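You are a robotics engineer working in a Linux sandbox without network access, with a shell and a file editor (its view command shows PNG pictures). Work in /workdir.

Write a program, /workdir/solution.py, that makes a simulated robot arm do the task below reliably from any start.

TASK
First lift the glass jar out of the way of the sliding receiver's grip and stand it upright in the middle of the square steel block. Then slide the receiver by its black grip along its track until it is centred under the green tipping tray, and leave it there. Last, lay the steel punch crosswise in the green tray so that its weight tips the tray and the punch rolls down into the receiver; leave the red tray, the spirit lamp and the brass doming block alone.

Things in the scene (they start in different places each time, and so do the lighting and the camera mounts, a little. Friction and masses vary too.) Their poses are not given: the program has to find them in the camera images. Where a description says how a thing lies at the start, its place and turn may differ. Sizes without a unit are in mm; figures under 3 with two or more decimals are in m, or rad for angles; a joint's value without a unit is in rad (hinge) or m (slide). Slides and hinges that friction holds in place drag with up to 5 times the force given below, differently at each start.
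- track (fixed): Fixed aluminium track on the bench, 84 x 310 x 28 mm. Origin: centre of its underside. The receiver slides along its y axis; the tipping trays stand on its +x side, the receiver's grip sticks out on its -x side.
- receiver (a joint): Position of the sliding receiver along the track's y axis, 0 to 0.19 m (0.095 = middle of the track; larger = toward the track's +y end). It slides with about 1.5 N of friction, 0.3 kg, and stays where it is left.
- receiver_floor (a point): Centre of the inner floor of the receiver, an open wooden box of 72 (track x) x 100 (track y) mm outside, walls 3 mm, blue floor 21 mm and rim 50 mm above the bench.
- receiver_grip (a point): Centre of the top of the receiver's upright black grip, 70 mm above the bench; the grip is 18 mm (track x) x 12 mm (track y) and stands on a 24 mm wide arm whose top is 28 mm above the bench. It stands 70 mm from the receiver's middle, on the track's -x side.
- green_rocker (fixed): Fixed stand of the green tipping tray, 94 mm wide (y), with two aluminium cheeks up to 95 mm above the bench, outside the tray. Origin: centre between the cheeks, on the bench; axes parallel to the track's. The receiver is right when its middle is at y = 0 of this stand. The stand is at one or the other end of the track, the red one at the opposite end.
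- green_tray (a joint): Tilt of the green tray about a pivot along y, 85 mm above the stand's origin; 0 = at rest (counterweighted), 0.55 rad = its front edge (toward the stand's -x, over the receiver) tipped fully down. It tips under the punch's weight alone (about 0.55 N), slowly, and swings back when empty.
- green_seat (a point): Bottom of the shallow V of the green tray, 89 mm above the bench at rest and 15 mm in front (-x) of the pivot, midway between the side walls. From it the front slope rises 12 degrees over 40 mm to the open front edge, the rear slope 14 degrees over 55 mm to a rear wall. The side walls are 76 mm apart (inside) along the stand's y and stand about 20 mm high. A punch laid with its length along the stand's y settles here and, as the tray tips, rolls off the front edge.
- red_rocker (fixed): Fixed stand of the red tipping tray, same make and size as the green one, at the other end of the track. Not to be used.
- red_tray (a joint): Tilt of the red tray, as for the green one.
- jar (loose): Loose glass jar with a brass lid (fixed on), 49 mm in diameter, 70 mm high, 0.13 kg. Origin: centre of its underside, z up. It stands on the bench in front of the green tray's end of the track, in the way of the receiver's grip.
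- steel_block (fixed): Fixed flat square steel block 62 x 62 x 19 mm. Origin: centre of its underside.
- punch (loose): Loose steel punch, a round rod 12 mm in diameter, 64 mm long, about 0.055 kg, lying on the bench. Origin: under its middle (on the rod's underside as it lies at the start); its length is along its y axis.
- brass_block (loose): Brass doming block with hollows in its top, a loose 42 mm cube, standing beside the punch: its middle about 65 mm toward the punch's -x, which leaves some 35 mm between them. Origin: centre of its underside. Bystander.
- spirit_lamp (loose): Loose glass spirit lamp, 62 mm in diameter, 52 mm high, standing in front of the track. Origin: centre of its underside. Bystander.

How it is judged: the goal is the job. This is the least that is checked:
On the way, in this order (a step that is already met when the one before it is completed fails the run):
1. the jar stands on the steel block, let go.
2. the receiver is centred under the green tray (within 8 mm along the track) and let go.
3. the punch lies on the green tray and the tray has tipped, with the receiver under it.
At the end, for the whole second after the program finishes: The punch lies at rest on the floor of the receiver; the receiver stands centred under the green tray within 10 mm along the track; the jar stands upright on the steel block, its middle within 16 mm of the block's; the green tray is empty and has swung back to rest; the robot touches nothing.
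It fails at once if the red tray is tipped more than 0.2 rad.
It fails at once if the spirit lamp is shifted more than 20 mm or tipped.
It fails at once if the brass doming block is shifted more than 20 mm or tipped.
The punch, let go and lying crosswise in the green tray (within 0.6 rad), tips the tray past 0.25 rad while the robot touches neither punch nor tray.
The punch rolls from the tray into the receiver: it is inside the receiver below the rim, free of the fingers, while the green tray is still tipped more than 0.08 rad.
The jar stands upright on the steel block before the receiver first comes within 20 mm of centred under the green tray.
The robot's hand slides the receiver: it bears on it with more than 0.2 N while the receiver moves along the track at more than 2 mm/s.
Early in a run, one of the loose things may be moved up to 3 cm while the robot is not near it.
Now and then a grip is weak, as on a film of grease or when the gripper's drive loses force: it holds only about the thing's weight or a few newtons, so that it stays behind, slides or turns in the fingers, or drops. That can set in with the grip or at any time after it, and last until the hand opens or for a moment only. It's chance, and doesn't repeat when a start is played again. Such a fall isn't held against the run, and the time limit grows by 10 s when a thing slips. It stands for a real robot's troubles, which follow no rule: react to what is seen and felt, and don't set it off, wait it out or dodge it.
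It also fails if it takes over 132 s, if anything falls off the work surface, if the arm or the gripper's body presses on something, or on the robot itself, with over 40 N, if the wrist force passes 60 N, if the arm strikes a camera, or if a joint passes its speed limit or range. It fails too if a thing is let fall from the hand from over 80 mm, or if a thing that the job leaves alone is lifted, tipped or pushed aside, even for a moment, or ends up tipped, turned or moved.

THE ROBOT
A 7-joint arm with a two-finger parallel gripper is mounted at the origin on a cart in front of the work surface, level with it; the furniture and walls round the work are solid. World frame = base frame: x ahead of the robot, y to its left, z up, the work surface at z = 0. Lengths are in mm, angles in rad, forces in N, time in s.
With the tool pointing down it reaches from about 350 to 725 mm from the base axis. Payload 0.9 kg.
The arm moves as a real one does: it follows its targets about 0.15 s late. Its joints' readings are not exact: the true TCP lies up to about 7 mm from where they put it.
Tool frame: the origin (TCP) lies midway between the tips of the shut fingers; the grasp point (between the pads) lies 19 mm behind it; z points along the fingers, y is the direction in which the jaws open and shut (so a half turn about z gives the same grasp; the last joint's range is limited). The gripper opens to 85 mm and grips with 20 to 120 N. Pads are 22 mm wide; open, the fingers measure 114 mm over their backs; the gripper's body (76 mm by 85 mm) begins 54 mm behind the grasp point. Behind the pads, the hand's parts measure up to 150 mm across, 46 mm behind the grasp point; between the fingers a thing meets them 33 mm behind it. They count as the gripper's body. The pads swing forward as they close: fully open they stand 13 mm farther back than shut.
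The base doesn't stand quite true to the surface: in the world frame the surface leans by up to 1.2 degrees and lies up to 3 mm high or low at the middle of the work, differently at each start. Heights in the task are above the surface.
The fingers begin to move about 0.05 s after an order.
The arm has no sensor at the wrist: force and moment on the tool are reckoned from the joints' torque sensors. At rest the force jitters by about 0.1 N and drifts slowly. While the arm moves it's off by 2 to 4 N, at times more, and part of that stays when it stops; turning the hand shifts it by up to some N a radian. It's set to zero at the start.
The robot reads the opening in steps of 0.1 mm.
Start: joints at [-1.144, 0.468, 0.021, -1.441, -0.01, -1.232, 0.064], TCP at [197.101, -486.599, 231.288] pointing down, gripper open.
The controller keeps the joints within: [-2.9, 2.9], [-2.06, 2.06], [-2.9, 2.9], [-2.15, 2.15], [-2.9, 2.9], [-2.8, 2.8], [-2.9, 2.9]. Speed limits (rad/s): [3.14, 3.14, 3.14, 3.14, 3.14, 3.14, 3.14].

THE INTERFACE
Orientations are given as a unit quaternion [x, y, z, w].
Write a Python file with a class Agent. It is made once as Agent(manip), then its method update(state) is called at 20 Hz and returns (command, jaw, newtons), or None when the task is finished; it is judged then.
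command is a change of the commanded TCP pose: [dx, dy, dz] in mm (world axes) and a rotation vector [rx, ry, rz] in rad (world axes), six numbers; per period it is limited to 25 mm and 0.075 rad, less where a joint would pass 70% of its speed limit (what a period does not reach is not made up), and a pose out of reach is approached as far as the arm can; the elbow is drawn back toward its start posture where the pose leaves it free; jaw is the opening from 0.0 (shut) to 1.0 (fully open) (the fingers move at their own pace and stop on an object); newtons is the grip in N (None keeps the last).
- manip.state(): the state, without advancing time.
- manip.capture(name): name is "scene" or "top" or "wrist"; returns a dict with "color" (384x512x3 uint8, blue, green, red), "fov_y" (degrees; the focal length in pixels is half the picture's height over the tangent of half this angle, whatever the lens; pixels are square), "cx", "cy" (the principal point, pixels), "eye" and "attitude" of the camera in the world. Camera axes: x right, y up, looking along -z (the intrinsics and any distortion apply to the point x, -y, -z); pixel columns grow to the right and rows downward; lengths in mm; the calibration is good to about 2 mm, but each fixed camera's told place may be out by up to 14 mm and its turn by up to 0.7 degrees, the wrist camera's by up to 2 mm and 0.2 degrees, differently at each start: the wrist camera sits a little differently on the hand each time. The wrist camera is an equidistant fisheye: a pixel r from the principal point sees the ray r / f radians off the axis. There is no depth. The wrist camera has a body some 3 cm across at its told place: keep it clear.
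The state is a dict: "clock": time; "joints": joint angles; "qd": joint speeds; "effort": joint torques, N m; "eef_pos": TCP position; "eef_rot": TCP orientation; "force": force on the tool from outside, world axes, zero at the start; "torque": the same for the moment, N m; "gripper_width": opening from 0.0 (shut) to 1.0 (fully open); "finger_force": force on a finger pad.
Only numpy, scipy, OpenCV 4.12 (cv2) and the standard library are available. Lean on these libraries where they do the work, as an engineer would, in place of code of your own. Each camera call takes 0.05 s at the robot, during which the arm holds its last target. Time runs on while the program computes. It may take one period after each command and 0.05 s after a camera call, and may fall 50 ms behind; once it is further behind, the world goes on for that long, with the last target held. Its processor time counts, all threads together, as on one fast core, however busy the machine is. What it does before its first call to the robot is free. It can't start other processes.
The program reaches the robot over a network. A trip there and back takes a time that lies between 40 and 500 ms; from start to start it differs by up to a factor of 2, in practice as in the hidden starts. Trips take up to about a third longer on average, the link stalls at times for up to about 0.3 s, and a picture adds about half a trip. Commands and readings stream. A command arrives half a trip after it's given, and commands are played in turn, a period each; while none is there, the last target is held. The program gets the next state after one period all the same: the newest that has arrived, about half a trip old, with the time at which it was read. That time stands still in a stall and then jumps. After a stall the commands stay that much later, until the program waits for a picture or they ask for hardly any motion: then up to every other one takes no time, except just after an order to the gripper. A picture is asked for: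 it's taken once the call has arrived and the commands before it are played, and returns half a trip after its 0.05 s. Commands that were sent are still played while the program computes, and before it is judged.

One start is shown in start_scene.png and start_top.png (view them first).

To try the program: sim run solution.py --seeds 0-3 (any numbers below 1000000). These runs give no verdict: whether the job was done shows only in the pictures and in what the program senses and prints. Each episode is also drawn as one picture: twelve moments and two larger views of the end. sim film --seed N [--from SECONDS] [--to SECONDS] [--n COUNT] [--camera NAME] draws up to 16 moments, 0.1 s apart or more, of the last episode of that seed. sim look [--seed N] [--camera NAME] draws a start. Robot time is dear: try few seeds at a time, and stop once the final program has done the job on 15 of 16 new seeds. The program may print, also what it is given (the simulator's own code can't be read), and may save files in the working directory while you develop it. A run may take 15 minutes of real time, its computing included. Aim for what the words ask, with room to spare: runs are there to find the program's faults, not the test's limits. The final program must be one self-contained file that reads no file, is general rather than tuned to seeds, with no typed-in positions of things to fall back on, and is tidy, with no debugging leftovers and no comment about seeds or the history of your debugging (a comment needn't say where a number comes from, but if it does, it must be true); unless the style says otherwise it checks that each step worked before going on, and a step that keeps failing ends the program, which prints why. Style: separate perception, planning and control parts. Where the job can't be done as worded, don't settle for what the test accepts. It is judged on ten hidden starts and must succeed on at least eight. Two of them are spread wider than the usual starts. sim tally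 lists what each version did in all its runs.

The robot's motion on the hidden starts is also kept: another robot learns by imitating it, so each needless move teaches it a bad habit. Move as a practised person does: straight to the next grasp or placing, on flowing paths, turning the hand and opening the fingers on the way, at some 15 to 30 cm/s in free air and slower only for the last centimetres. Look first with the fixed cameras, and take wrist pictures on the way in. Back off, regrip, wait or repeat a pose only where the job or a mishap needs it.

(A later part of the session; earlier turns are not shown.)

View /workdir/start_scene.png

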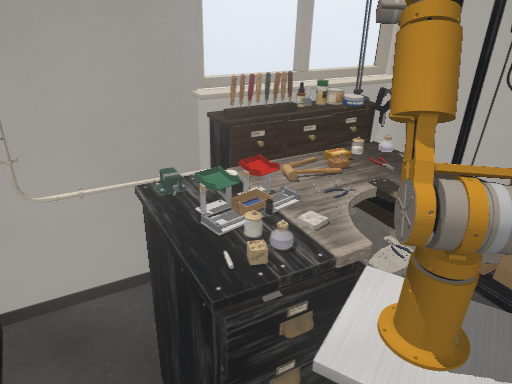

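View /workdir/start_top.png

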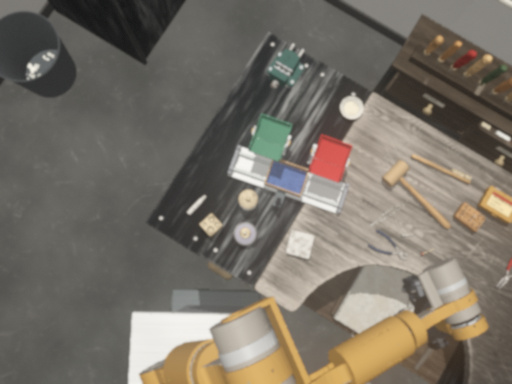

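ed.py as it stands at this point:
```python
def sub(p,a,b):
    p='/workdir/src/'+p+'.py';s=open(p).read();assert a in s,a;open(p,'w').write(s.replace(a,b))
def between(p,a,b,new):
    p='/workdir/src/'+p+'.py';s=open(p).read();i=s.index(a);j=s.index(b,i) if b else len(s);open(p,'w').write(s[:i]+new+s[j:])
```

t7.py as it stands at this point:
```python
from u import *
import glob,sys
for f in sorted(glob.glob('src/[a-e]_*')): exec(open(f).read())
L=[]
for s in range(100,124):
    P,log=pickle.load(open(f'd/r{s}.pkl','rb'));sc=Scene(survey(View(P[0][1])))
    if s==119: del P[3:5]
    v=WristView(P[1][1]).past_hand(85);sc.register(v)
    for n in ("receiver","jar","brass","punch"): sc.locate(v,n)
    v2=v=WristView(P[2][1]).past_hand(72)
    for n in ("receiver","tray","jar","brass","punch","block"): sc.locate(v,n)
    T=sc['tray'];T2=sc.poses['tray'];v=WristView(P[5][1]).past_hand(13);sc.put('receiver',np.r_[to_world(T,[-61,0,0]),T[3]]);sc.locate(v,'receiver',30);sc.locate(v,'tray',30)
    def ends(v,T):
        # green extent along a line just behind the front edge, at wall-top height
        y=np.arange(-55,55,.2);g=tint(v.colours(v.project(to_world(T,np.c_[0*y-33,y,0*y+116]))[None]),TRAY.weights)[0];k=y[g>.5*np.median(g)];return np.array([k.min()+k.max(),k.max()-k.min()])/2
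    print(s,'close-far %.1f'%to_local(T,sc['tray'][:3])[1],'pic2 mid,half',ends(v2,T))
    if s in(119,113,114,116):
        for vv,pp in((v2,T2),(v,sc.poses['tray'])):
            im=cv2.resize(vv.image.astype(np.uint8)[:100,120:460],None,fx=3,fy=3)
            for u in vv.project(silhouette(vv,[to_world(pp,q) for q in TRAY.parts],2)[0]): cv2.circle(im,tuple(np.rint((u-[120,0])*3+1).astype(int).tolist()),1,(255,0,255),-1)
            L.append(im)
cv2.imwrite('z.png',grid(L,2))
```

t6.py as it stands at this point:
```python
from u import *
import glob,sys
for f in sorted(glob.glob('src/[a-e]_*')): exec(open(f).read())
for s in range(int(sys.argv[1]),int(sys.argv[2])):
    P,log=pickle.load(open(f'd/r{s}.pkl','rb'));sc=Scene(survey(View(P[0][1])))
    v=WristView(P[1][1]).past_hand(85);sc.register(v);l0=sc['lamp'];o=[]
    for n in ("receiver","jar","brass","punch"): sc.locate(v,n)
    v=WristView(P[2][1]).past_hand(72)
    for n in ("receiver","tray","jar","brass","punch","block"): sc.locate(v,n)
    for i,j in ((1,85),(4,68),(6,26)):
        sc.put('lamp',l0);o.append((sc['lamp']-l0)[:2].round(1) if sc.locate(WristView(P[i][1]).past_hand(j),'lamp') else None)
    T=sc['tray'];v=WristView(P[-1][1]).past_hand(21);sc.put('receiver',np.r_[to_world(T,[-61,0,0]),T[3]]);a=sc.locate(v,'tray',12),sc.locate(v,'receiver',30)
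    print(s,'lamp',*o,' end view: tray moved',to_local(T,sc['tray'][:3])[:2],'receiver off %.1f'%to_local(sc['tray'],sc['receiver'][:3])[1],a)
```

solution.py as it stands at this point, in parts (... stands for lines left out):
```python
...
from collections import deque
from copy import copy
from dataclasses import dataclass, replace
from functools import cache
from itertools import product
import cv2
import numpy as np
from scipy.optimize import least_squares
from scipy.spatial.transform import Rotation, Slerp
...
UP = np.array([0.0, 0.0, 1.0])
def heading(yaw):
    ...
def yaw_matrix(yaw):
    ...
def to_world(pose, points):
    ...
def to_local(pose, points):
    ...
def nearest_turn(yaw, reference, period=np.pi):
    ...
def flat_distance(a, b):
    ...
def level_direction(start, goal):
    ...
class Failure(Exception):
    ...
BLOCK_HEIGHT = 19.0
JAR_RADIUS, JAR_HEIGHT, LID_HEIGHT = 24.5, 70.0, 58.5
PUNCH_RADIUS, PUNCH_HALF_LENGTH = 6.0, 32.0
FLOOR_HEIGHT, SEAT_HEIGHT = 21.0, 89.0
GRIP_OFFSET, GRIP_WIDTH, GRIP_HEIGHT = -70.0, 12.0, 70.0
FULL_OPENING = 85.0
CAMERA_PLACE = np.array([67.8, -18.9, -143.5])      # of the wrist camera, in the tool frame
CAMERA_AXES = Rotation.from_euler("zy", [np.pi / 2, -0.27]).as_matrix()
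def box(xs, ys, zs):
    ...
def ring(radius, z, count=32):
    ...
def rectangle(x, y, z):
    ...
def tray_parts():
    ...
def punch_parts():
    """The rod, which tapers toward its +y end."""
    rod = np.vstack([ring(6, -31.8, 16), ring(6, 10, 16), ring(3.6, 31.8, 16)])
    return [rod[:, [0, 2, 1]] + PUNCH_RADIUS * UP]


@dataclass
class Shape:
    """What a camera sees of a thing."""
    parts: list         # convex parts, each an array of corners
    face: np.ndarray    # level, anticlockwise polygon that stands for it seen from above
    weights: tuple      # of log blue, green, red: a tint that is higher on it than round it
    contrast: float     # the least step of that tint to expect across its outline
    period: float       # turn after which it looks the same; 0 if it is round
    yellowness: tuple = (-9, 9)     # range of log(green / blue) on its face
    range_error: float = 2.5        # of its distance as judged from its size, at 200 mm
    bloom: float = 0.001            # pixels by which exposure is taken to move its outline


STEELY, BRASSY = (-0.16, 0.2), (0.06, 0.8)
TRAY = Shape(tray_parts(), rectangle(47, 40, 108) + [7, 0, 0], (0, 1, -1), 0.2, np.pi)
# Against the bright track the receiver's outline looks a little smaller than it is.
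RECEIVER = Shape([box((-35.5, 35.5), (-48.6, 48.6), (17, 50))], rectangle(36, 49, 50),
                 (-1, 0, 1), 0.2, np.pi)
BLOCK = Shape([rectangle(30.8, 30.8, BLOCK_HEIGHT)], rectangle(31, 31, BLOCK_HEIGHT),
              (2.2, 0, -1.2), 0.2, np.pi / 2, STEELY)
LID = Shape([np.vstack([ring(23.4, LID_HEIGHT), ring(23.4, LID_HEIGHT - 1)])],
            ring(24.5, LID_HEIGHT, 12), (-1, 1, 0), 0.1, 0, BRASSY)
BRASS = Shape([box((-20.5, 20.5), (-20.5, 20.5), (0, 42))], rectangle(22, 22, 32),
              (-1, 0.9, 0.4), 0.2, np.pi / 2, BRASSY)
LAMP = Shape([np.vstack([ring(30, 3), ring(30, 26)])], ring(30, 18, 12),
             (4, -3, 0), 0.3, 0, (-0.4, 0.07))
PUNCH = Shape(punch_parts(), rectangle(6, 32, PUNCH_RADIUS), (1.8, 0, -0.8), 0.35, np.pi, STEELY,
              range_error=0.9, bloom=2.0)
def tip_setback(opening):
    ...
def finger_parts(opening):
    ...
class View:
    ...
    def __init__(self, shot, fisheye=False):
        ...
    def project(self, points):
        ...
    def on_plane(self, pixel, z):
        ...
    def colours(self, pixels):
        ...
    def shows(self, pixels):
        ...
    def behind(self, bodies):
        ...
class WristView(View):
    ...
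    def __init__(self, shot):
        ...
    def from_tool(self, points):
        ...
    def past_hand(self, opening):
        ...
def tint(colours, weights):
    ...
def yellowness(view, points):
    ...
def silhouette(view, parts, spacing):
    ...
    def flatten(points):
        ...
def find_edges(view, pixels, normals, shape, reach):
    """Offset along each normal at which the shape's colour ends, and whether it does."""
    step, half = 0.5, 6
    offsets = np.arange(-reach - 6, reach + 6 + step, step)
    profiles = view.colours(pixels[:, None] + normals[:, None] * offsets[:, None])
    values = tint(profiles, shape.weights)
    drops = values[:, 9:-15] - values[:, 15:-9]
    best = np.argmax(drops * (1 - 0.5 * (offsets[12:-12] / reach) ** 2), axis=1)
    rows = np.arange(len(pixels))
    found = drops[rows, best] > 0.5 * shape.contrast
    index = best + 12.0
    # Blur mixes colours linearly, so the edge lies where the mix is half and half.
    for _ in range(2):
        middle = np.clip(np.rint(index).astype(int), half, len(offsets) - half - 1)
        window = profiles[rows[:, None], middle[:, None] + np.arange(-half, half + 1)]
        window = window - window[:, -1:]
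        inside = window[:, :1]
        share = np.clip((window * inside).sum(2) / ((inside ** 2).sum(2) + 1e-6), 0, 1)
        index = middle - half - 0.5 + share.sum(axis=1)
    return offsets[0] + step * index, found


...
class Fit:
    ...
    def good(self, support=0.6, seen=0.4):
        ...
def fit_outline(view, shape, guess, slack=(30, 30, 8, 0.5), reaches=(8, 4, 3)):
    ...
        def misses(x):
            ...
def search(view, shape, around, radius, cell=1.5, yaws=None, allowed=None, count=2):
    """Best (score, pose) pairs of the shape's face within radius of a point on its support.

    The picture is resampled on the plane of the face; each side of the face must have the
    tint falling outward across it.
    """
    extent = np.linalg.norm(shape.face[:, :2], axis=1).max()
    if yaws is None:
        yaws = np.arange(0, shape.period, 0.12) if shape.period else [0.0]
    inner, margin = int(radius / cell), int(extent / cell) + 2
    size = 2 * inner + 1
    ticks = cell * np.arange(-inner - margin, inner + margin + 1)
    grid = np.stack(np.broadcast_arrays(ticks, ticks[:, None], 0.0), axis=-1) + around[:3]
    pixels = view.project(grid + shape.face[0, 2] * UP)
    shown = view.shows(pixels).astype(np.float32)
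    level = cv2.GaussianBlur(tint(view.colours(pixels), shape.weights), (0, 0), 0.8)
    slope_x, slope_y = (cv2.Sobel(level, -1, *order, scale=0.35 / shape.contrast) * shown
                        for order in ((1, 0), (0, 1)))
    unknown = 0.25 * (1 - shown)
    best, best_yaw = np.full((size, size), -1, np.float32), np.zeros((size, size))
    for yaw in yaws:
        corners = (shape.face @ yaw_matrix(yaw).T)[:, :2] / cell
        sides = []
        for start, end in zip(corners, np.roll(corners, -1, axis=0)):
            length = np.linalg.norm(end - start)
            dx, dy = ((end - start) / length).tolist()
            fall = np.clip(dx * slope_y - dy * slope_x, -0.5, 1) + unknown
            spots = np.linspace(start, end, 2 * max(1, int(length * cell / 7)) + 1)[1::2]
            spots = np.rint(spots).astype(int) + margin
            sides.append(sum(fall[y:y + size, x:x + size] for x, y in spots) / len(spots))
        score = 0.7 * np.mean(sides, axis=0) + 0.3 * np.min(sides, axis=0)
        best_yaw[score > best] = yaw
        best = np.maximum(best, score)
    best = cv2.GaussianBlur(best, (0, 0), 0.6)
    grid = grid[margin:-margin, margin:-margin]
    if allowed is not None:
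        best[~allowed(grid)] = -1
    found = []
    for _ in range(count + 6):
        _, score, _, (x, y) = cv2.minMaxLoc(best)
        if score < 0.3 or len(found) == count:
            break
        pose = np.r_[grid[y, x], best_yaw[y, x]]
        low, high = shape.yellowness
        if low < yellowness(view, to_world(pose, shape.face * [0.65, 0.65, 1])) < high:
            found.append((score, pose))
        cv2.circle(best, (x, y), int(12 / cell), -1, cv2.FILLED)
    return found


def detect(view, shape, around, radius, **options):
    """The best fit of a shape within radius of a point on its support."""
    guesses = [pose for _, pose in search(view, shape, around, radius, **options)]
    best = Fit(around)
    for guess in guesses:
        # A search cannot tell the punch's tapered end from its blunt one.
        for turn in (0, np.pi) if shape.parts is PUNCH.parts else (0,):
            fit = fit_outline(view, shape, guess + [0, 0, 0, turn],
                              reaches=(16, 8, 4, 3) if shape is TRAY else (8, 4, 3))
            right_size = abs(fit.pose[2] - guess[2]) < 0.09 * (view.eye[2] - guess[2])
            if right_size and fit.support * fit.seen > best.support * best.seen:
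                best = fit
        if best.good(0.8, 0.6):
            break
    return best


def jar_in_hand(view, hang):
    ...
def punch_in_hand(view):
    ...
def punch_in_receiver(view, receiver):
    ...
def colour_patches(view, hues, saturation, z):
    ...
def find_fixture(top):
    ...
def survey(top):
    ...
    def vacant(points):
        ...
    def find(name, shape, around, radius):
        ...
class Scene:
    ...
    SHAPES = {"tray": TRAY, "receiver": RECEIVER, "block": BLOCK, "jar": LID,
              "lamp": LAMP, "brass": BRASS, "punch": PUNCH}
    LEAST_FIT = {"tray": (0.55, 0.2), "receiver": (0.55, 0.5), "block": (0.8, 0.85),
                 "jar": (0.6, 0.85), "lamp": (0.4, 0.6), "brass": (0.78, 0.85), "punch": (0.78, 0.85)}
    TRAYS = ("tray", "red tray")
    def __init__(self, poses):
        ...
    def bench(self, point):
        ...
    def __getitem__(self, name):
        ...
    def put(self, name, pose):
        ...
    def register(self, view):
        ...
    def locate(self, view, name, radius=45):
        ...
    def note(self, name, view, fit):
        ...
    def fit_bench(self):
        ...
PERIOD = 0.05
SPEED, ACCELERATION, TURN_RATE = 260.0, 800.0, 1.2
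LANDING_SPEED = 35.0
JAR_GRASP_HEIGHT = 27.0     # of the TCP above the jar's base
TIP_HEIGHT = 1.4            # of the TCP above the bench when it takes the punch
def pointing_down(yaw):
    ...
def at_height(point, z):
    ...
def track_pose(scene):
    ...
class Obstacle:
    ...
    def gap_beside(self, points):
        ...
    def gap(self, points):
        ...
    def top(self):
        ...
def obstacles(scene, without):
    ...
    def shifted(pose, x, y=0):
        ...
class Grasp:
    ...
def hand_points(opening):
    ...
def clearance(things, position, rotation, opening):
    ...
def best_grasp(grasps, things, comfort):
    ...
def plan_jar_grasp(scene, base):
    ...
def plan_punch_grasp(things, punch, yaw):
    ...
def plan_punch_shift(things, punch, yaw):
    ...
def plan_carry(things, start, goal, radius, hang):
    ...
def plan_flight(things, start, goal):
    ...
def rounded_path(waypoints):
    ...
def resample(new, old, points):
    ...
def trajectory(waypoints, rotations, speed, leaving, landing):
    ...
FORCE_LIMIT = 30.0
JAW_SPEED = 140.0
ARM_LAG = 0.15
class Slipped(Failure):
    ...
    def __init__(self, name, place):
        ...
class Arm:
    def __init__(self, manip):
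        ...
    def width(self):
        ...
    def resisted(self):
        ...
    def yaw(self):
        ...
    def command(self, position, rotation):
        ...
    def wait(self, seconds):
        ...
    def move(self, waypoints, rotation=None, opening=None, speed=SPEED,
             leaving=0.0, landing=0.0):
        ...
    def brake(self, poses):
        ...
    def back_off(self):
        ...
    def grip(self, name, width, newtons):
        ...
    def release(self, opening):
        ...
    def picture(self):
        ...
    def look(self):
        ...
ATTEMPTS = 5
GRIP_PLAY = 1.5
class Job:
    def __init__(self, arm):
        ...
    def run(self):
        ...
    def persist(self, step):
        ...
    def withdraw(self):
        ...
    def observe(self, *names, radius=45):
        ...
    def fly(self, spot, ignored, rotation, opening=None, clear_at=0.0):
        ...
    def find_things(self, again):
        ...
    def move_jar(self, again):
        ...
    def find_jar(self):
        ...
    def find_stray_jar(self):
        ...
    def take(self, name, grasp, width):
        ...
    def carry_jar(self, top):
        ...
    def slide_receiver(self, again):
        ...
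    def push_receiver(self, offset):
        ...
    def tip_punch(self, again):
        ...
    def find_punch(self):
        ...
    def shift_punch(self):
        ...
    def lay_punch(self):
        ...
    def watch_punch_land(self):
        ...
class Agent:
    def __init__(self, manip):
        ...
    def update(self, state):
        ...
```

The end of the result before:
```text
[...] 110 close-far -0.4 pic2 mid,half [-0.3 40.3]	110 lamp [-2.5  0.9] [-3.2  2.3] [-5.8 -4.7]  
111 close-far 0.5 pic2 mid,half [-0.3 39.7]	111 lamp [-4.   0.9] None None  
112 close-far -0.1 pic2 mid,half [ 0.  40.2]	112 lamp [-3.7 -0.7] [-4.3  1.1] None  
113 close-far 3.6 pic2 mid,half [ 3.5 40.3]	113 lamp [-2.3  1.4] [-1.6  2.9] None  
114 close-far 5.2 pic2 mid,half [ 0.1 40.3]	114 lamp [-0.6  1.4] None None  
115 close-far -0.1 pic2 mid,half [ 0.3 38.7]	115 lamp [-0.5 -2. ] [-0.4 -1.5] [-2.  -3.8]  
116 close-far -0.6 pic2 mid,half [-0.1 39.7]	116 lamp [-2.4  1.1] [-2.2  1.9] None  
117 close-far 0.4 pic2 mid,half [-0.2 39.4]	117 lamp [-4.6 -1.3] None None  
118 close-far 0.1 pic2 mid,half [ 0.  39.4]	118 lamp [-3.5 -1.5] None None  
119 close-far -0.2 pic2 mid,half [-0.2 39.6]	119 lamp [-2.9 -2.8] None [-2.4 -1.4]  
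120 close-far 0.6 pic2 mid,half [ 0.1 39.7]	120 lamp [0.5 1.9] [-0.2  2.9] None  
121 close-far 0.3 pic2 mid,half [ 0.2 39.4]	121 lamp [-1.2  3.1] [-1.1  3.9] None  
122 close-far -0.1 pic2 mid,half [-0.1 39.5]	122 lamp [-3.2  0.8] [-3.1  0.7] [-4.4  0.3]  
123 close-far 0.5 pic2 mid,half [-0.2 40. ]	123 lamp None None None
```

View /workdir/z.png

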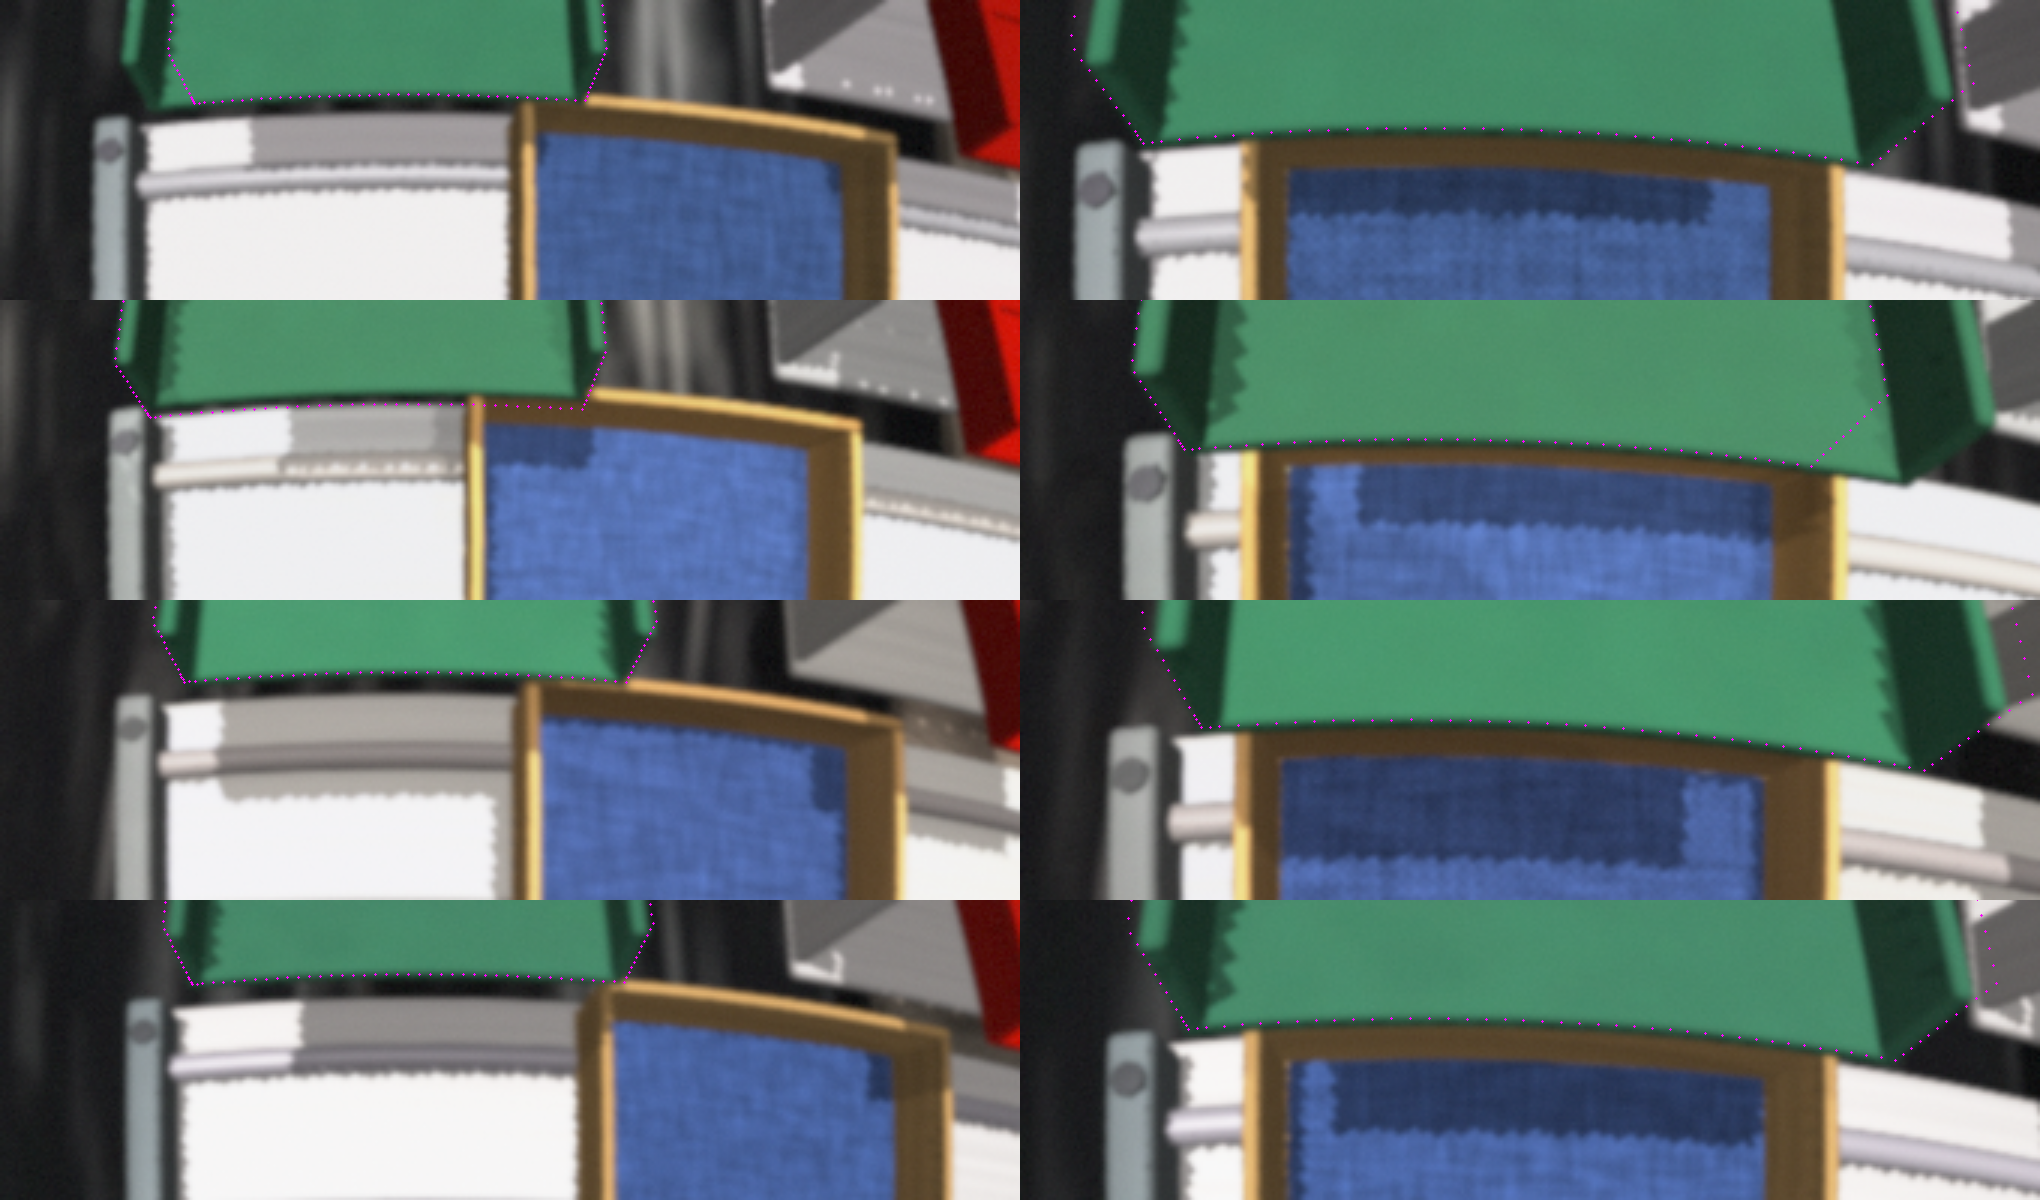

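```bash
cd /workdir; python3 - <<'E'
from ed import *
sub('b_shapes',"    range_error: float","    ceiling: float = np.inf         # tint above which differences are only shading\n    range_error: float")
sub('b_shapes',"(0, 1, -1), 0.2, np.pi)","(0, 1, -1), 0.2, np.pi, ceiling=0.25)")
sub('c_fit',"values = tint(profiles, shape.weights)","values = np.minimum(tint(profiles, shape.weights), shape.ceiling)")
sub('d_scene',"    level = cv2.GaussianBlur(tint(view.colours(pixels), shape.weights), (0, 0), 0.8)","    level = np.minimum(tint(view.colours(pixels), shape.weights), shape.ceiling)\n    level = cv2.GaussianBlur(level, (0, 0), 0.8)")
sub('d_scene',"    best = Fit(around)\n","    if shape is TRAY:       # its flat face is a poor likeness when little of it is in view\n        guesses = [around] + guesses[:1]\n    best = Fit(around)\n")
E
python3 t7.py > o2 & python3 t6.py 100 124 | sed 's/.*end view//' > o1; wait; paste o2 o1; cat src/*.py > solution.py; sed -n '/^def detect/,$p' solution.py
```

```text
100 close-far -1.3 pic2 mid,half [ 0.4 40. ]	: tray moved [ 2.2  -2.28] receiver off 1.5 (True, True)
101 close-far -0.7 pic2 mid,half [ 0.5 40.1]	: tray moved [ 1.49 -1.76] receiver off -2.0 (True, True)
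102 close-far -0.8 pic2 mid,half [ 0.7 39.7]	: tray moved [ 0.35 -3.15] receiver off 1.6 (True, True)
103 close-far -0.0 pic2 mid,half [ 0.4 40. ]	: tray moved [0.96 0.89] receiver off -2.6 (True, True)
104 close-far 0.1 pic2 mid,half [ 0.1 39.7]	: tray moved [0.01 0.  ] receiver off 0.7 (False, True)
105 close-far -0.5 pic2 mid,half [-0.3 39.7]	: tray moved [-2.98 -0.69] receiver off -0.4 (True, True)
106 close-far -4.5 pic2 mid,half [-4.5 40.1]	: tray moved [ 0.26 -2.85] receiver off 1.0 (True, True)
107 close-far -0.5 pic2 mid,half [ 0.4 39.8]	: tray moved [-0.39 -1.28] receiver off -1.8 (True, True)
108 close-far -0.0 pic2 mid,half [ 0. 40.]	: tray moved [2.96 0.56] receiver off -0.3 (True, True)
109 close-far 0.4 pic2 mid,half [ 0.2 40.4]	: tray moved [-1.2   0.39] receiver off 0.8 (True, True)
110 close-far -0.3 pic2 mid,half [-0.2 40.2]	: tray moved [2.93 0.42] receiver off 0.4 (True, True)
111 close-far 0.5 pic2 mid,half [-0.3 39.7]	: tray moved [-0.43  0.57] receiver off -2.9 (True, True)
112 close-far -0.1 pic2 mid,half [ 0.  40.2]	: tray moved [-1.62 -0.95] receiver off -3.0 (True, True)
113 close-far 0.1 pic2 mid,half [-0.1 40.3]	: tray moved [ 0.95 -1.76] receiver off -4.0 (True, True)
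114 close-far -0.3 pic2 mid,half [ 0.2 40.4]	: tray moved [-0.01  0.66] receiver off -0.4 (True, True)
115 close-far -0.1 pic2 mid,half [ 0.2 38.6]	: tray moved [-0.39 -3.42] receiver off 0.4 (True, True)
116 close-far -0.5 pic2 mid,half [-0.2 39.8]	: tray moved [-1.49 -4.3 ] receiver off 3.4 (True, True)
117 close-far 0.5 pic2 mid,half [-0.2 39.4]	: tray moved [-0.71 -1.31] receiver off -1.6 (True, True)
118 close-far 0.3 pic2 mid,half [ 0.4 39.6]	: tray moved [ 2.87 -1.01] receiver off -1.7 (True, True)
119 close-far -0.2 pic2 mid,half [-0.2 39.6]	: tray moved [ 1.33 -0.61] receiver off -5.2 (True, True)
120 close-far -0.2 pic2 mid,half [ 0.2 39.8]	: tray moved [ 1.26 -3.37] receiver off -0.7 (True, True)
121 close-far 0.7 pic2 mid,half [ 0.8 39.6]	: tray moved [ 0.61 -1.14] receiver off -2.5 (True, True)
122 close-far -0.2 pic2 mid,half [-0.1 39.5]	: tray moved [2.2  0.77] receiver off -3.5 (True, True)
123 close-far 0.4 pic2 mid,half [-0.2 40. ]	: tray moved [ 1.27 -1.28] receiver off 0.2 (True, True)
def detect(view, shape, around, radius, **options):
    """The best fit of a shape within radius of a point on its support."""
    guesses = [pose for _, pose in search(view, shape, around, radius, **options)]
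    if shape is TRAY:       # its flat face is a poor likeness when little of it is in view
        guesses = [around] + guesses[:1]
    best = Fit(around)
    for guess in guesses:
        # A search cannot tell the punch's tapered end from its blunt one.
        for turn in (0, np.pi) if shape.parts is PUNCH.parts else (0,):
            fit = fit_outline(view, shape, guess + [0, 0, 0, turn],
                              reaches=(16, 8, 4, 3) if shape is TRAY else (8, 4, 3))
            right_size = abs(fit.pose[2] - guess[2]) < 0.09 * (view.eye[2] - guess[2])
            if right_size and fit.support * fit.seen > best.support * best.seen:
                best = fit
        if best.good(0.8, 0.6):
            break
    return best


def jar_in_hand(view, hang):
    """Offset of the TCP from the base of the held jar, which may have slid down from hang."""
    fits = [fit_outline(view, LID, np.r_[view.tool - hang - slide * UP, 0], (5, 5, 15, 1), (12, 5, 3))
            for slide in (0, 12, 24)]
    fit = max(fits, key=lambda fit: fit.support)
    return view.tool - fit.pose[:3] if fit.good(0.5) else None


def punch_in_hand(view):
    """How far the held punch's middle lies along the tool's x axis, seen against the green tray."""
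    xs = np.arange(13.0, 62.0, 0.25)
    pixels = view.project(view.from_tool(np.outer(xs, [1, 0, 0]) + [0, 0, -4]))
    greenness = tint(view.colours(pixels[None]), TRAY.weights)[0]
    green = greenness > 0.5 * greenness.max()
    if greenness.max() < TRAY.contrast or green[0]:
        return None
    return xs[green.argmax()] - PUNCH_HALF_LENGTH


def punch_in_receiver(view, receiver):
    """Middle of the grey patch on the receiver's blue floor, or None if there is none."""
    x, y = np.mgrid[-33:34, -47:48]
    points = to_world(receiver, np.dstack([x, y, np.full(x.shape, FLOOR_HEIGHT + PUNCH_RADIUS)]))
    pixels = view.project(points)
    colours = view.colours(pixels)
    grey = (np.abs(tint(colours, RECEIVER.weights) - 0.06) < 0.28) & (tint(colours, TRAY.weights) < 0.12)
    grey = cv2.morphologyEx((grey & view.shows(pixels)).astype(np.uint8), cv2.MORPH_OPEN, np.ones((5, 5)))
    return points[grey > 0].mean(axis=0) if grey.sum() > 200 else None


def colour_patches(view, hues, saturation, z):
    """Centres of the tray-sized patches of a colour, taken to lie at height z."""
    hue, chroma, value = cv2.split(cv2.cvtColor(view.image / 255, cv2.COLOR_BGR2HSV))
    mask = ((hue - hues[0]) % 360 < hues[1] - hues[0]) & (chroma > saturation) & (value > 0.18)
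    mask = cv2.morphologyEx(mask.astype(np.uint8), cv2.MORPH_OPEN, np.ones((3, 3), np.uint8))
    _, _, stats, centres = cv2.connectedComponentsWithStats(mask)
    areas = stats[:, cv2.CC_STAT_AREA] * ((view.eye[2] - z) / view.focal) ** 2
    return [view.on_plane(centre, z) - z * UP for centre in centres[(areas > 2000) & (areas < 14000)]]


def find_fixture(top):
    """Rough poses of the track, the trays and the receiver, from their colours."""
    layouts = []
    for green, red, blue in product(colour_patches(top, (115, 170), 0.22, 105),
                                    colour_patches(top, (-18, 12), 0.45, 105),
                                    colour_patches(top, (205, 240), 0.28, FLOOR_HEIGHT)):
        middle = np.r_[(green + red) / 2, np.arctan2(*(green - red)[1::-1]) + np.pi / 2]
        middle[3] = nearest_turn(middle[3], np.arctan2(*(middle[:3] - blue)[1::-1]))
        x, y, _ = to_local(middle, blue)
        if 100 < flat_distance(green, red) < 240 and -100 < x < -40 and abs(y) < 110:
            layouts.append((abs(x + 68), middle, green, red, blue, x))
    if not layouts:
        raise Failure("the trays and the receiver are not in the top picture")
    _, middle, green, red, blue, x = min(layouts, key=lambda layout: layout[0])
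    yaw = middle[3]
    to_seat = -TRAY.face[:, 0].mean() * heading(yaw)
    return {"track": np.r_[to_world(middle, [x, 0, 0]), yaw], "receiver": np.r_[blue, yaw],
            "tray": np.r_[green + to_seat, yaw], "red tray": np.r_[red + to_seat, yaw]}


def survey(top):
    """Rough poses of everything, from the top camera."""
    poses = find_fixture(top)
    track, loose = poses["track"], {}

    def vacant(points):
        x, y, _ = np.moveaxis(to_local(track, points), -1, 0)
        free = (x < -48) | ((np.abs(y) > 160) & (x < 100))
        for pose in loose.values():
            free &= np.hypot(points[..., 0] - pose[0], points[..., 1] - pose[1]) > 32
        return free

    def find(name, shape, around, radius):
        found = search(top, shape, around, radius, cell=2.5, allowed=vacant, count=1)
        if not found:
            raise Failure(f"the {name} is not in the top picture")
        loose[name] = found[0][1]

    # This picture is too blurred for edges of hue alone, so brightness counts as well.
    brassy = {"weights": (-2, 3, 0), "contrast": 0.35}
    in_front = to_world(track, [-100, 0, 0])
    by_green = to_world(track, [GRIP_OFFSET, to_local(track, poses["tray"][:3])[1], 0])
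    find("jar", replace(LID, **brassy), by_green, 45)
    find("block", BLOCK, in_front, 320)
    find("brass", replace(BRASS, **brassy), in_front, 320)
    find("lamp", LAMP, in_front, 320)
    find("punch", PUNCH, loose["brass"], 105)
    return poses | loose


class Scene:
    """Where the things are, kept up to date from wrist pictures.

    A sighting fixes a thing well across the line of sight and loosely along it.  Crossing
    the sightings gives each thing's height, and those heights give the bench's plane.
    """

    SHAPES = {"tray": TRAY, "receiver": RECEIVER, "block": BLOCK, "jar": LID,
              "lamp": LAMP_CAP, "brass": BRASS, "punch": PUNCH}
    LEAST_FIT = {"tray": (0.55, 0.2), "receiver": (0.55, 0.5), "block": (0.8, 0.85),
                 "jar": (0.6, 0.85), "lamp": (0.65, 0.7), "brass": (0.78, 0.85), "punch": (0.78, 0.85)}
    TRAYS = ("tray", "red tray")

    def __init__(self, poses):
        self.poses = poses
        self.rays = {}          # latest line of sight to each thing
        self.crossings = {}     # per thing, [information, information @ place] while it stays put
        self.all_crossings = []
        self.origin = poses["track"][:2].copy()
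        self.plane = np.zeros(3)

    def bench(self, point):
        return self.plane @ np.r_[point[:2] - self.origin, 1]

    def __getitem__(self, name):
        """The thing's pose where its latest line of sight meets the bench."""
        pose, ray = self.poses[name].copy(), self.rays.get(name, UP)
        pose[:3] += ray * (self.bench(pose) - pose[2]) / ray[2]
        return pose

    def put(self, name, pose):
        """Take a thing to have been moved to a pose."""
        self.poses[name] = np.array(pose, float)
        self.rays.pop(name, None)
        self.crossings.pop(name, None)

    def register(self, view):
        """Shift the top camera's rough poses by the error seen in that of the steel block."""
        fit = detect(view, BLOCK, self["block"], 55)
        if not fit.good(0.5):
            raise Failure("the steel block is not where the top camera saw it")
        rough = self["block"]
        self.note("block", view, fit)
        shift = (self["block"] - rough)[:2]
        for name in self.poses.keys() - self.rays.keys():
            self.poses[name][:2] += shift

    def locate(self, view, name, radius=45):
        """Look for a thing near its last pose; True if it is found."""
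        guess = self[name]
        if name == "receiver":
            view = view.behind(to_world(self[tray], np.vstack(TRAY.parts)) for tray in self.TRAYS)
        yaws = [guess[3]] if name in ("receiver", "tray", "block") else None
        fit = detect(view, self.SHAPES[name], guess, radius, yaws=yaws)
        if not fit.good(*self.LEAST_FIT[name]):
            return False
        self.note(name, view, fit)
        if name == "receiver" and "tray" not in self.rays:
            # Until the trays have been seen from near, they keep their rough offset from it.
            for tray in self.TRAYS:
                self.put(tray, np.r_[to_world(self[name], to_local(guess, self[tray][:3])), fit.pose[3]])
        return True

    def note(self, name, view, fit):
        ray = fit.anchor - view.eye
        distance = np.linalg.norm(ray)
        ray /= distance
        if np.linalg.norm(np.cross(fit.pose[:3] - self[name][:3], ray)) > 4:
            self.crossings.pop(name, None)
        self.poses[name], self.rays[name] = fit.pose.copy(), ray
        if name == "lamp":      # its cap is too small to tell a height by
            return
        along = np.outer(ray, ray)
        range_error = ((self.SHAPES[name].range_error + 8 * (1 - fit.seen))
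                       * (distance / 200 / (fit.support * ray[2])) ** 2)
        information = (np.eye(3) - along) / (0.3 + 0.003 * distance) ** 2 + along / range_error ** 2
        if name not in self.crossings:
            self.crossings[name] = np.zeros((3, 4))
            self.all_crossings.append(self.crossings[name])
        self.crossings[name] += np.c_[information, information @ fit.pose[:3]]
        self.fit_bench()

    def fit_bench(self):
        rows = list(np.eye(3, 4) / np.c_[[0.015, 0.015, 6.0]])      # nearly level, near z = 0
        for crossing in self.all_crossings:
            covariance = np.linalg.inv(crossing[:, :3])
            place = covariance @ crossing[:, 3]
            rows.append(np.r_[place[:2] - self.origin, 1, place[2]] / np.sqrt(covariance[2, 2] + 0.7))
        rows = np.array(rows)
        self.plane = least_squares(lambda plane: rows @ np.r_[plane, -1], self.plane,
                                   loss="soft_l1", x_scale=[0.01, 0.01, 1], ftol=1e-4).x


# ---------------------------------------------------------------------------------------
# Planning
# ---------------------------------------------------------------------------------------

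PERIOD = 0.05
SPEED, ACCELERATION, TURN_RATE = 260.0, 800.0, 1.2
LANDING_SPEED = 35.0
JAR_GRASP_HEIGHT = 27.0     # of the TCP above the jar's base
TIP_HEIGHT = 1.4            # of the TCP above the bench when it takes the punch


def pointing_down(yaw):
    """The tool pointing down with its x axis, and so the camera, toward yaw."""
    return Rotation.from_euler("xz", [np.pi, yaw])


def at_height(point, z):
    return np.array([point[0], point[1], z])


def track_pose(scene):
    """The track's axes, with their origin under the receiver's middle."""
    return np.r_[scene["receiver"][:3], (scene["receiver"][3] + scene["tray"][3]) / 2]


@dataclass
class Obstacle:
    """An upright prism on the bench: a rectangle of given half sizes, grown by a radius."""
    pose: np.ndarray
    half: tuple
    radius: float
    height: float
    delicate: bool = False

    def gap_beside(self, points):
        beyond = np.abs(to_local(self.pose, points)[..., :2]) - self.half
        return (np.linalg.norm(np.maximum(beyond, 0), axis=-1)
                + np.minimum(beyond.max(axis=-1), 0) - self.radius)

    def gap(self, points):
        return np.maximum(self.gap_beside(points), points[..., 2] - self.top)

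    @property
    def top(self):
        return self.pose[2] + self.height


def obstacles(scene, without):
    receiver, tray, red = track_pose(scene), scene["tray"], scene["red tray"]
    middle = to_local(receiver, (tray[:3] + red[:3]) / 2)[1]
    on_block = flat_distance(scene["jar"], scene["block"]) < 31

    def shifted(pose, x, y=0):
        return np.r_[to_world(pose, [x, y, 0]), pose[3]]

    things = {
        "track": Obstacle(shifted(receiver, 0, middle), (42, 158), 0, 28),
        "receiver": Obstacle(receiver, (36, 50), 0, 50),
        "grip": Obstacle(shifted(receiver, GRIP_OFFSET), (10, 8), 0, GRIP_HEIGHT),
        "grip arm": Obstacle(shifted(receiver, -58), (23, 12), 0, 28),
        "tray": Obstacle(shifted(tray, 7), (49, 47), 0, 122),
        "red tray": Obstacle(shifted(red, 7), (53, 51), 0, 122, delicate=True),
        "block": Obstacle(scene["block"], (31, 31), 0, BLOCK_HEIGHT),
        "jar": Obstacle(scene["jar"], (0, 0), JAR_RADIUS, JAR_HEIGHT + BLOCK_HEIGHT * on_block),
        "lamp": Obstacle(scene["lamp"], (0, 0), 32, 42, delicate=True),
        "lamp cap": Obstacle(scene["lamp"], (0, 0), 16, 65, delicate=True),
        "brass": Obstacle(scene["brass"], (21, 21), 0, 42, delicate=True),
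        "punch": Obstacle(scene["punch"], (6, 32), 0, 12),
< truncated lines 295-510 >
...  rotations = [self.rotation, self.rotation if rotation is None else rotation]
        poses = list(trajectory([start, *waypoints], rotations, speed, leaving, landing))
        for index, pose in enumerate(poses):
            if opening is not None and np.linalg.norm(pose[0] - start) >= leaving:
                self.opening = opening
            self.trail.append((self.position, self.rotation))
            yield self.command(*pose)
            pressing = pressing | {self.state["clock"]} if self.resisted else set()
            if len(pressing) > 3:
                yield from self.back_off()
                raise Failure("the hand ran into something")
            if self.held and self.width < self.held[1]:
                slip, self.held = Slipped(self.held[0], self.state["eef_pos"]), None
                yield from self.brake(poses[index:])
                raise slip
        if opening is not None:
            self.opening = opening

    def brake(self, poses):
        """Come to rest along the next stretch of a path."""
        points = np.array([position for position, _ in poses])
        for position in resample(np.cumsum([0.8, 0.6, 0.4, 0.2]), np.arange(len(points)), points):
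            yield self.command(position, self.rotation)

    def back_off(self):
        """Retrace the commands to just before the place where the arm got stuck."""
        stuck = self.state["eef_pos"]
        index = np.argmin([np.linalg.norm(position - stuck) for position, _ in self.trail])
        for pose in list(self.trail)[max(0, index - 2):][::-1]:
            yield self.command(*pose)
        self.trail.clear()
        yield from self.wait(0.6)

    def grip(self, name, width, newtons):
        """Close on a thing; whether it is really held is watched during the next moves."""
        self.newtons = newtons
        while self.opening > width - 3:
            # Pads that meet a thing at full speed jolt the wrist.
            self.opening -= np.clip(self.opening - width - 4, 2, JAW_SPEED * PERIOD)
            yield from self.wait(PERIOD)
        self.opening, self.held = 0.0, (name, width - 7)
        yield from self.wait(PERIOD)

    def release(self, opening):
        """Open as the arm arrives.  The fingers answer sooner than the arm, so it may leave at once."""
        yield from self.wait(ARM_LAG)
        self.opening, self.held = opening, None
        yield from self.wait(PERIOD)

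    def picture(self):
        return WristView(self.manip.capture("wrist"))

    def look(self):
        return self.picture().past_hand(self.width if self.held else self.opening)


# ---------------------------------------------------------------------------------------
# The job
# ---------------------------------------------------------------------------------------

ATTEMPTS = 5
GRIP_PLAY = 1.5


class Job:
    def __init__(self, arm):
        self.arm = arm
        self.scene = None

    def run(self):
        try:
            for step in (self.find_things, self.move_jar, self.slide_receiver, self.tip_punch):
                yield from self.persist(step)
            print("Done: the jar stands on the block and the punch lies in the receiver.")
        except Failure as failure:
            print(f"Stopped: {failure}.")

    def persist(self, step):
        for attempt in range(1, ATTEMPTS + 1):
            try:
                if attempt > 1:
                    yield from self.withdraw()
                return (yield from step(again=attempt > 1))
            except Failure as failure:
                print(f"{step.__name__}, attempt {attempt}: {failure}.")
                if isinstance(failure, Slipped):
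                    self.scene.put(failure.name, np.r_[failure.place, self.arm.yaw + np.pi / 2])
        raise Failure(f"{step.__name__} failed {ATTEMPTS} times")

    def withdraw(self):
        """Rise clear of the things; whatever is still held stays in the hand."""
        arm = self.arm
        if arm.position[2] < 100:
            yield from arm.move([at_height(arm.position, 110)], leaving=30)

    def observe(self, *names, radius=45):
        view = self.arm.look()
        return view, {name for name in names if self.scene.locate(view, name, radius)}

    def fly(self, spot, ignored, rotation, opening=None, clear_at=0.0):
        """Go to a spot over the things in the way, first rising straight to the height clear_at."""
        arm = self.arm
        rise = max(0, clear_at - arm.position[2])
        route = plan_flight(obstacles(self.scene, ignored), arm.position + rise * UP, spot)
        yield from arm.move(route, rotation, opening, leaving=min(2 * rise, 50))

    def find_things(self, again):
        """Survey the bench from the top, then look at the steel block on the way to the jar."""
        arm = self.arm
        if self.scene is None:
            self.scene = Scene(survey(View(arm.manip.capture("top"))))
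        scene = self.scene
        block, jar, yaw = scene["block"][:3], scene["jar"][:3], track_pose(scene)[3]
        spot = block + 45 * level_direction(block, jar) - 30 * heading(yaw) + 140 * UP
        if again and flat_distance(arm.position, spot) < 150:
            spot = arm.position + 20 * UP + 35 * level_direction(block, jar)
        yield from arm.move([spot], pointing_down(yaw))
        view = arm.look()
        scene.register(view)
        for name in ("receiver", "jar", "lamp", "brass", "punch"):
            scene.locate(view, name)

    # -- the jar --

    def move_jar(self, again):
        arm, scene = self.arm, self.scene
        if not arm.held:
            base = yield from (self.find_stray_jar() if again else self.find_jar())
            if flat_distance(base, scene["block"]) < 7:
                return
            grasp = plan_jar_grasp(scene, base)
            yield from self.take("jar", grasp, 2 * JAR_RADIUS)
        top = scene["block"][:3] + BLOCK_HEIGHT * UP
        yield from self.carry_jar(top)
        yield from arm.release(68)
        scene.put("jar", scene["block"])
        yield from arm.move([top + 100 * UP], leaving=50)
        fit = detect(arm.look(), LID, np.r_[top, 0], 35)
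        if not fit.good(0.55) or flat_distance(fit.pose, top) > 9:
            raise Failure("the jar does not stand in the middle of the block")

    def find_jar(self):
        """Go over the jar and return the centre of its base."""
        arm, scene = self.arm, self.scene
        jar = scene["jar"][:3]
        spot = jar + 20 * level_direction(jar, arm.position) + 115 * UP
        yield from arm.move([spot], pointing_down(track_pose(scene)[3]), 72)
        _, seen = self.observe("receiver", "tray", "jar", "lamp", "brass", "punch", "block")
        if "jar" not in seen:
            raise Failure("the jar is not where it was seen")
        return scene["jar"][:3]

    def find_stray_jar(self):
        """After a mishap, look for the jar from higher up, on the block and all over the bench."""
        arm, scene = self.arm, self.scene
        track, top = track_pose(scene), scene["block"] + [0, 0, BLOCK_HEIGHT, 0]
        for back, height in ((15, 130), (110, 190)):
            spot = scene["jar"][:3] - back * heading(track[3]) + height * UP
            yield from self.fly(spot, {"jar"}, pointing_down(track[3]), 72)
            view, _ = self.observe("receiver", "lamp", "brass")
            fit = detect(view, LID, top, 30)
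            if fit.good(0.6, 0.7):
                scene.put("jar", fit.pose)
                return at_height(fit.pose, top[2])
            if scene.locate(view, "jar", 180):
                return scene["jar"][:3]
        raise Failure("the jar is nowhere to be seen upright; it has fallen over or rolled away")

    def take(self, name, grasp, width):
        arm = self.arm
        if grasp.clearance < -1:
            raise Failure(f"there is no room for the fingers round the {name}")
        route = plan_flight(obstacles(self.scene, {name}), arm.position, grasp.position + 58 * UP)
        yield from arm.move(route[1:] + [grasp.position], grasp.rotation, grasp.opening, landing=48)
        yield from arm.wait(0.1)
        yield from arm.grip(name, width, 30)

    def carry_jar(self, top):
        """Bring the held jar down on top, allowing for how far it has slid in the fingers."""
        arm, hang = self.arm, JAR_GRASP_HEIGHT * UP
        while True:
            try:
                route = plan_carry(obstacles(self.scene, {"jar"}), arm.position, top + hang,
                                   JAR_RADIUS, hang[2])
                yield from arm.move(route + [top + hang + 32 * UP], leaving=60)
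                seen = jar_in_hand(arm.picture(), hang)
                if seen is not None:
                    hang = at_height(seen, max(seen[2], JAR_GRASP_HEIGHT))
                return (yield from arm.move([top + hang + 1.2 * UP], landing=30))
            except Slipped:
                yield from arm.wait(0.3)
                if arm.width < 3:
                    raise
                # The fingers have caught the knob of the lid.
                arm.held, hang = ("jar", 3), (LID_HEIGHT + 4) * UP

    # -- the receiver --

    def slide_receiver(self, again):
        """Close the fingers loosely round the grip, so that it cannot bind, and push it along."""
        arm, scene = self.arm, self.scene
        if again or "tray" not in scene.rays or "receiver" not in scene.rays:
            track = track_pose(scene)
            yield from arm.move([to_world(track, [GRIP_OFFSET, 0, 115])], pointing_down(track[3]), 34)
            if len(self.observe("receiver", "tray", radius=110)[1]) < 2:
                raise Failure("the receiver and the green tray are not both in view")
        track = track_pose(scene)
        if abs(to_local(track, scene["tray"][:3])[1]) < 3:
            return
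        grip = to_world(track, [GRIP_OFFSET, 0, 46])
        yield from arm.move([grip + 62 * UP, grip], pointing_down(track[3]), 34, landing=35)
        arm.opening, arm.newtons = GRIP_WIDTH + GRIP_PLAY, 40
        yield from arm.wait(0.15)
        try:
            yield from self.push_receiver(to_local(track, scene["tray"][:3])[1])
        finally:
            arm.opening = min(max(arm.width + 6, 30), FULL_OPENING)

    def push_receiver(self, offset):
        arm, scene = self.arm, self.scene
        for _ in range(3):
            track = track_pose(scene)
            goal = arm.position + (offset + np.sign(offset) * GRIP_PLAY / 2) * heading(track[3] + np.pi / 2)
            goal[2] += scene.bench(goal) - scene.bench(arm.position)
            yield from arm.move([goal], speed=150, leaving=10, landing=10)
            scene.put("receiver", np.r_[to_world(track, [0, offset, 0]), track[3]])
            view, seen = self.observe("receiver", radius=30)
            if "receiver" not in seen or arm.width > GRIP_WIDTH + GRIP_PLAY + 5:
                raise Failure("the receiver has not followed the hand")
            still_to_come = arm.position - view.tool
            offset = to_local(track_pose(scene), scene["tray"][:3] - still_to_come)[1]
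            if abs(offset) < 3.5:
                return
        raise Failure("the receiver does not come to rest under the green tray")

    # -- the punch --

    def tip_punch(self, again):
        arm, scene = self.arm, self.scene
        if not arm.held:
            yield from self.find_punch()
            grasp = plan_punch_grasp(obstacles(scene, {"punch"}), scene["punch"], arm.yaw)
            if grasp.clearance < 1.5:
                yield from self.shift_punch()
                yield from self.find_punch()
                grasp = plan_punch_grasp(obstacles(scene, {"punch"}), scene["punch"], arm.yaw)
            yield from self.take("punch", grasp, 2 * PUNCH_RADIUS)
        try:
            yield from self.lay_punch()
        except Slipped as slip:
            arm.opening = 20
            if flat_distance(slip.place, scene["tray"]) > 35:
                raise
        yield from self.watch_punch_land()

    def find_punch(self):
        """Go over the punch, turned to grasp it; look wider if it has gone from its place."""
        arm, scene = self.arm, self.scene
        for _ in range(2):
            punch, track = scene["punch"], track_pose(scene)
            yaw = nearest_turn(punch[3] + np.pi / 2, track[3])
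            spot = punch[:3] - 30 * heading(yaw) + 72 * UP
            yield from self.fly(spot, {"punch"}, pointing_down(yaw), 26, clear_at=spot[2])
            if "punch" in self.observe("punch", "brass", "lamp")[1]:
                return
            yield from self.fly(to_world(track, [-170, 0, 190]), {"punch"}, pointing_down(track[3]))
            if not self.observe("punch", radius=220)[1]:
                break
        raise Failure("the punch is not to be seen on the bench")

    def shift_punch(self):
        """Take the punch by its ends and move it away from whatever leaves no room beside it."""
        arm, scene = self.arm, self.scene
        punch = scene["punch"]
        grasp, shift = plan_punch_shift(obstacles(scene, {"punch"}), punch, track_pose(scene)[3])
        yield from self.take("punch", grasp, 2 * PUNCH_HALF_LENGTH)
        start = grasp.position
        yield from arm.move([start + 6 * UP, start + shift + 6 * UP, start + shift + 0.5 * UP], landing=6)
        yield from arm.release(76)
        scene.put("punch", punch + np.r_[shift, 0])

    def lay_punch(self):
        arm, scene = self.arm, self.scene
        tray = scene["tray"]
        yaw = nearest_turn(tray[3] + np.pi / 2, arm.yaw)
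        yield from self.fly(tray[:3] + 145 * UP, {"punch"}, pointing_down(yaw), clear_at=tray[2] + 85)
        view, _ = self.observe("tray", radius=12)
        tray = scene["tray"]
        yaw = nearest_turn(tray[3] + np.pi / 2, yaw)
        seat = tray[:3] + SEAT_HEIGHT * UP - (punch_in_hand(view) or 0) * heading(yaw)
        yield from arm.move([seat + 35 * UP, seat + 6 * UP], pointing_down(yaw), landing=25)
        yield from arm.release(20)

    def watch_punch_land(self):
        """Rise out of the tray and see the punch come to rest in the receiver."""
        arm, scene = self.arm, self.scene
        tray = scene["tray"]
        spot = to_world(tray, [-40, 0, 160]) - 15 * heading(arm.yaw)
        yield from arm.move([at_height(arm.position, spot[2] - 5), spot])
        last = None
        for _ in range(10):
            view = arm.look()
            place = punch_in_receiver(view, scene["receiver"])
            still = place is not None and last is not None and flat_distance(place, last) < 1.5
            if still and fit_outline(view, TRAY, tray, reaches=(4, 3)).good():
                return
            last = place
        raise Failure("the punch has not come to rest in the receiver")


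class Agent:
    def __init__(self, manip):
        self.arm = Arm(manip)
        self.commands = Job(self.arm).run()

    def update(self, state):
        self.arm.state = state
        return next(self.commands, None)
```

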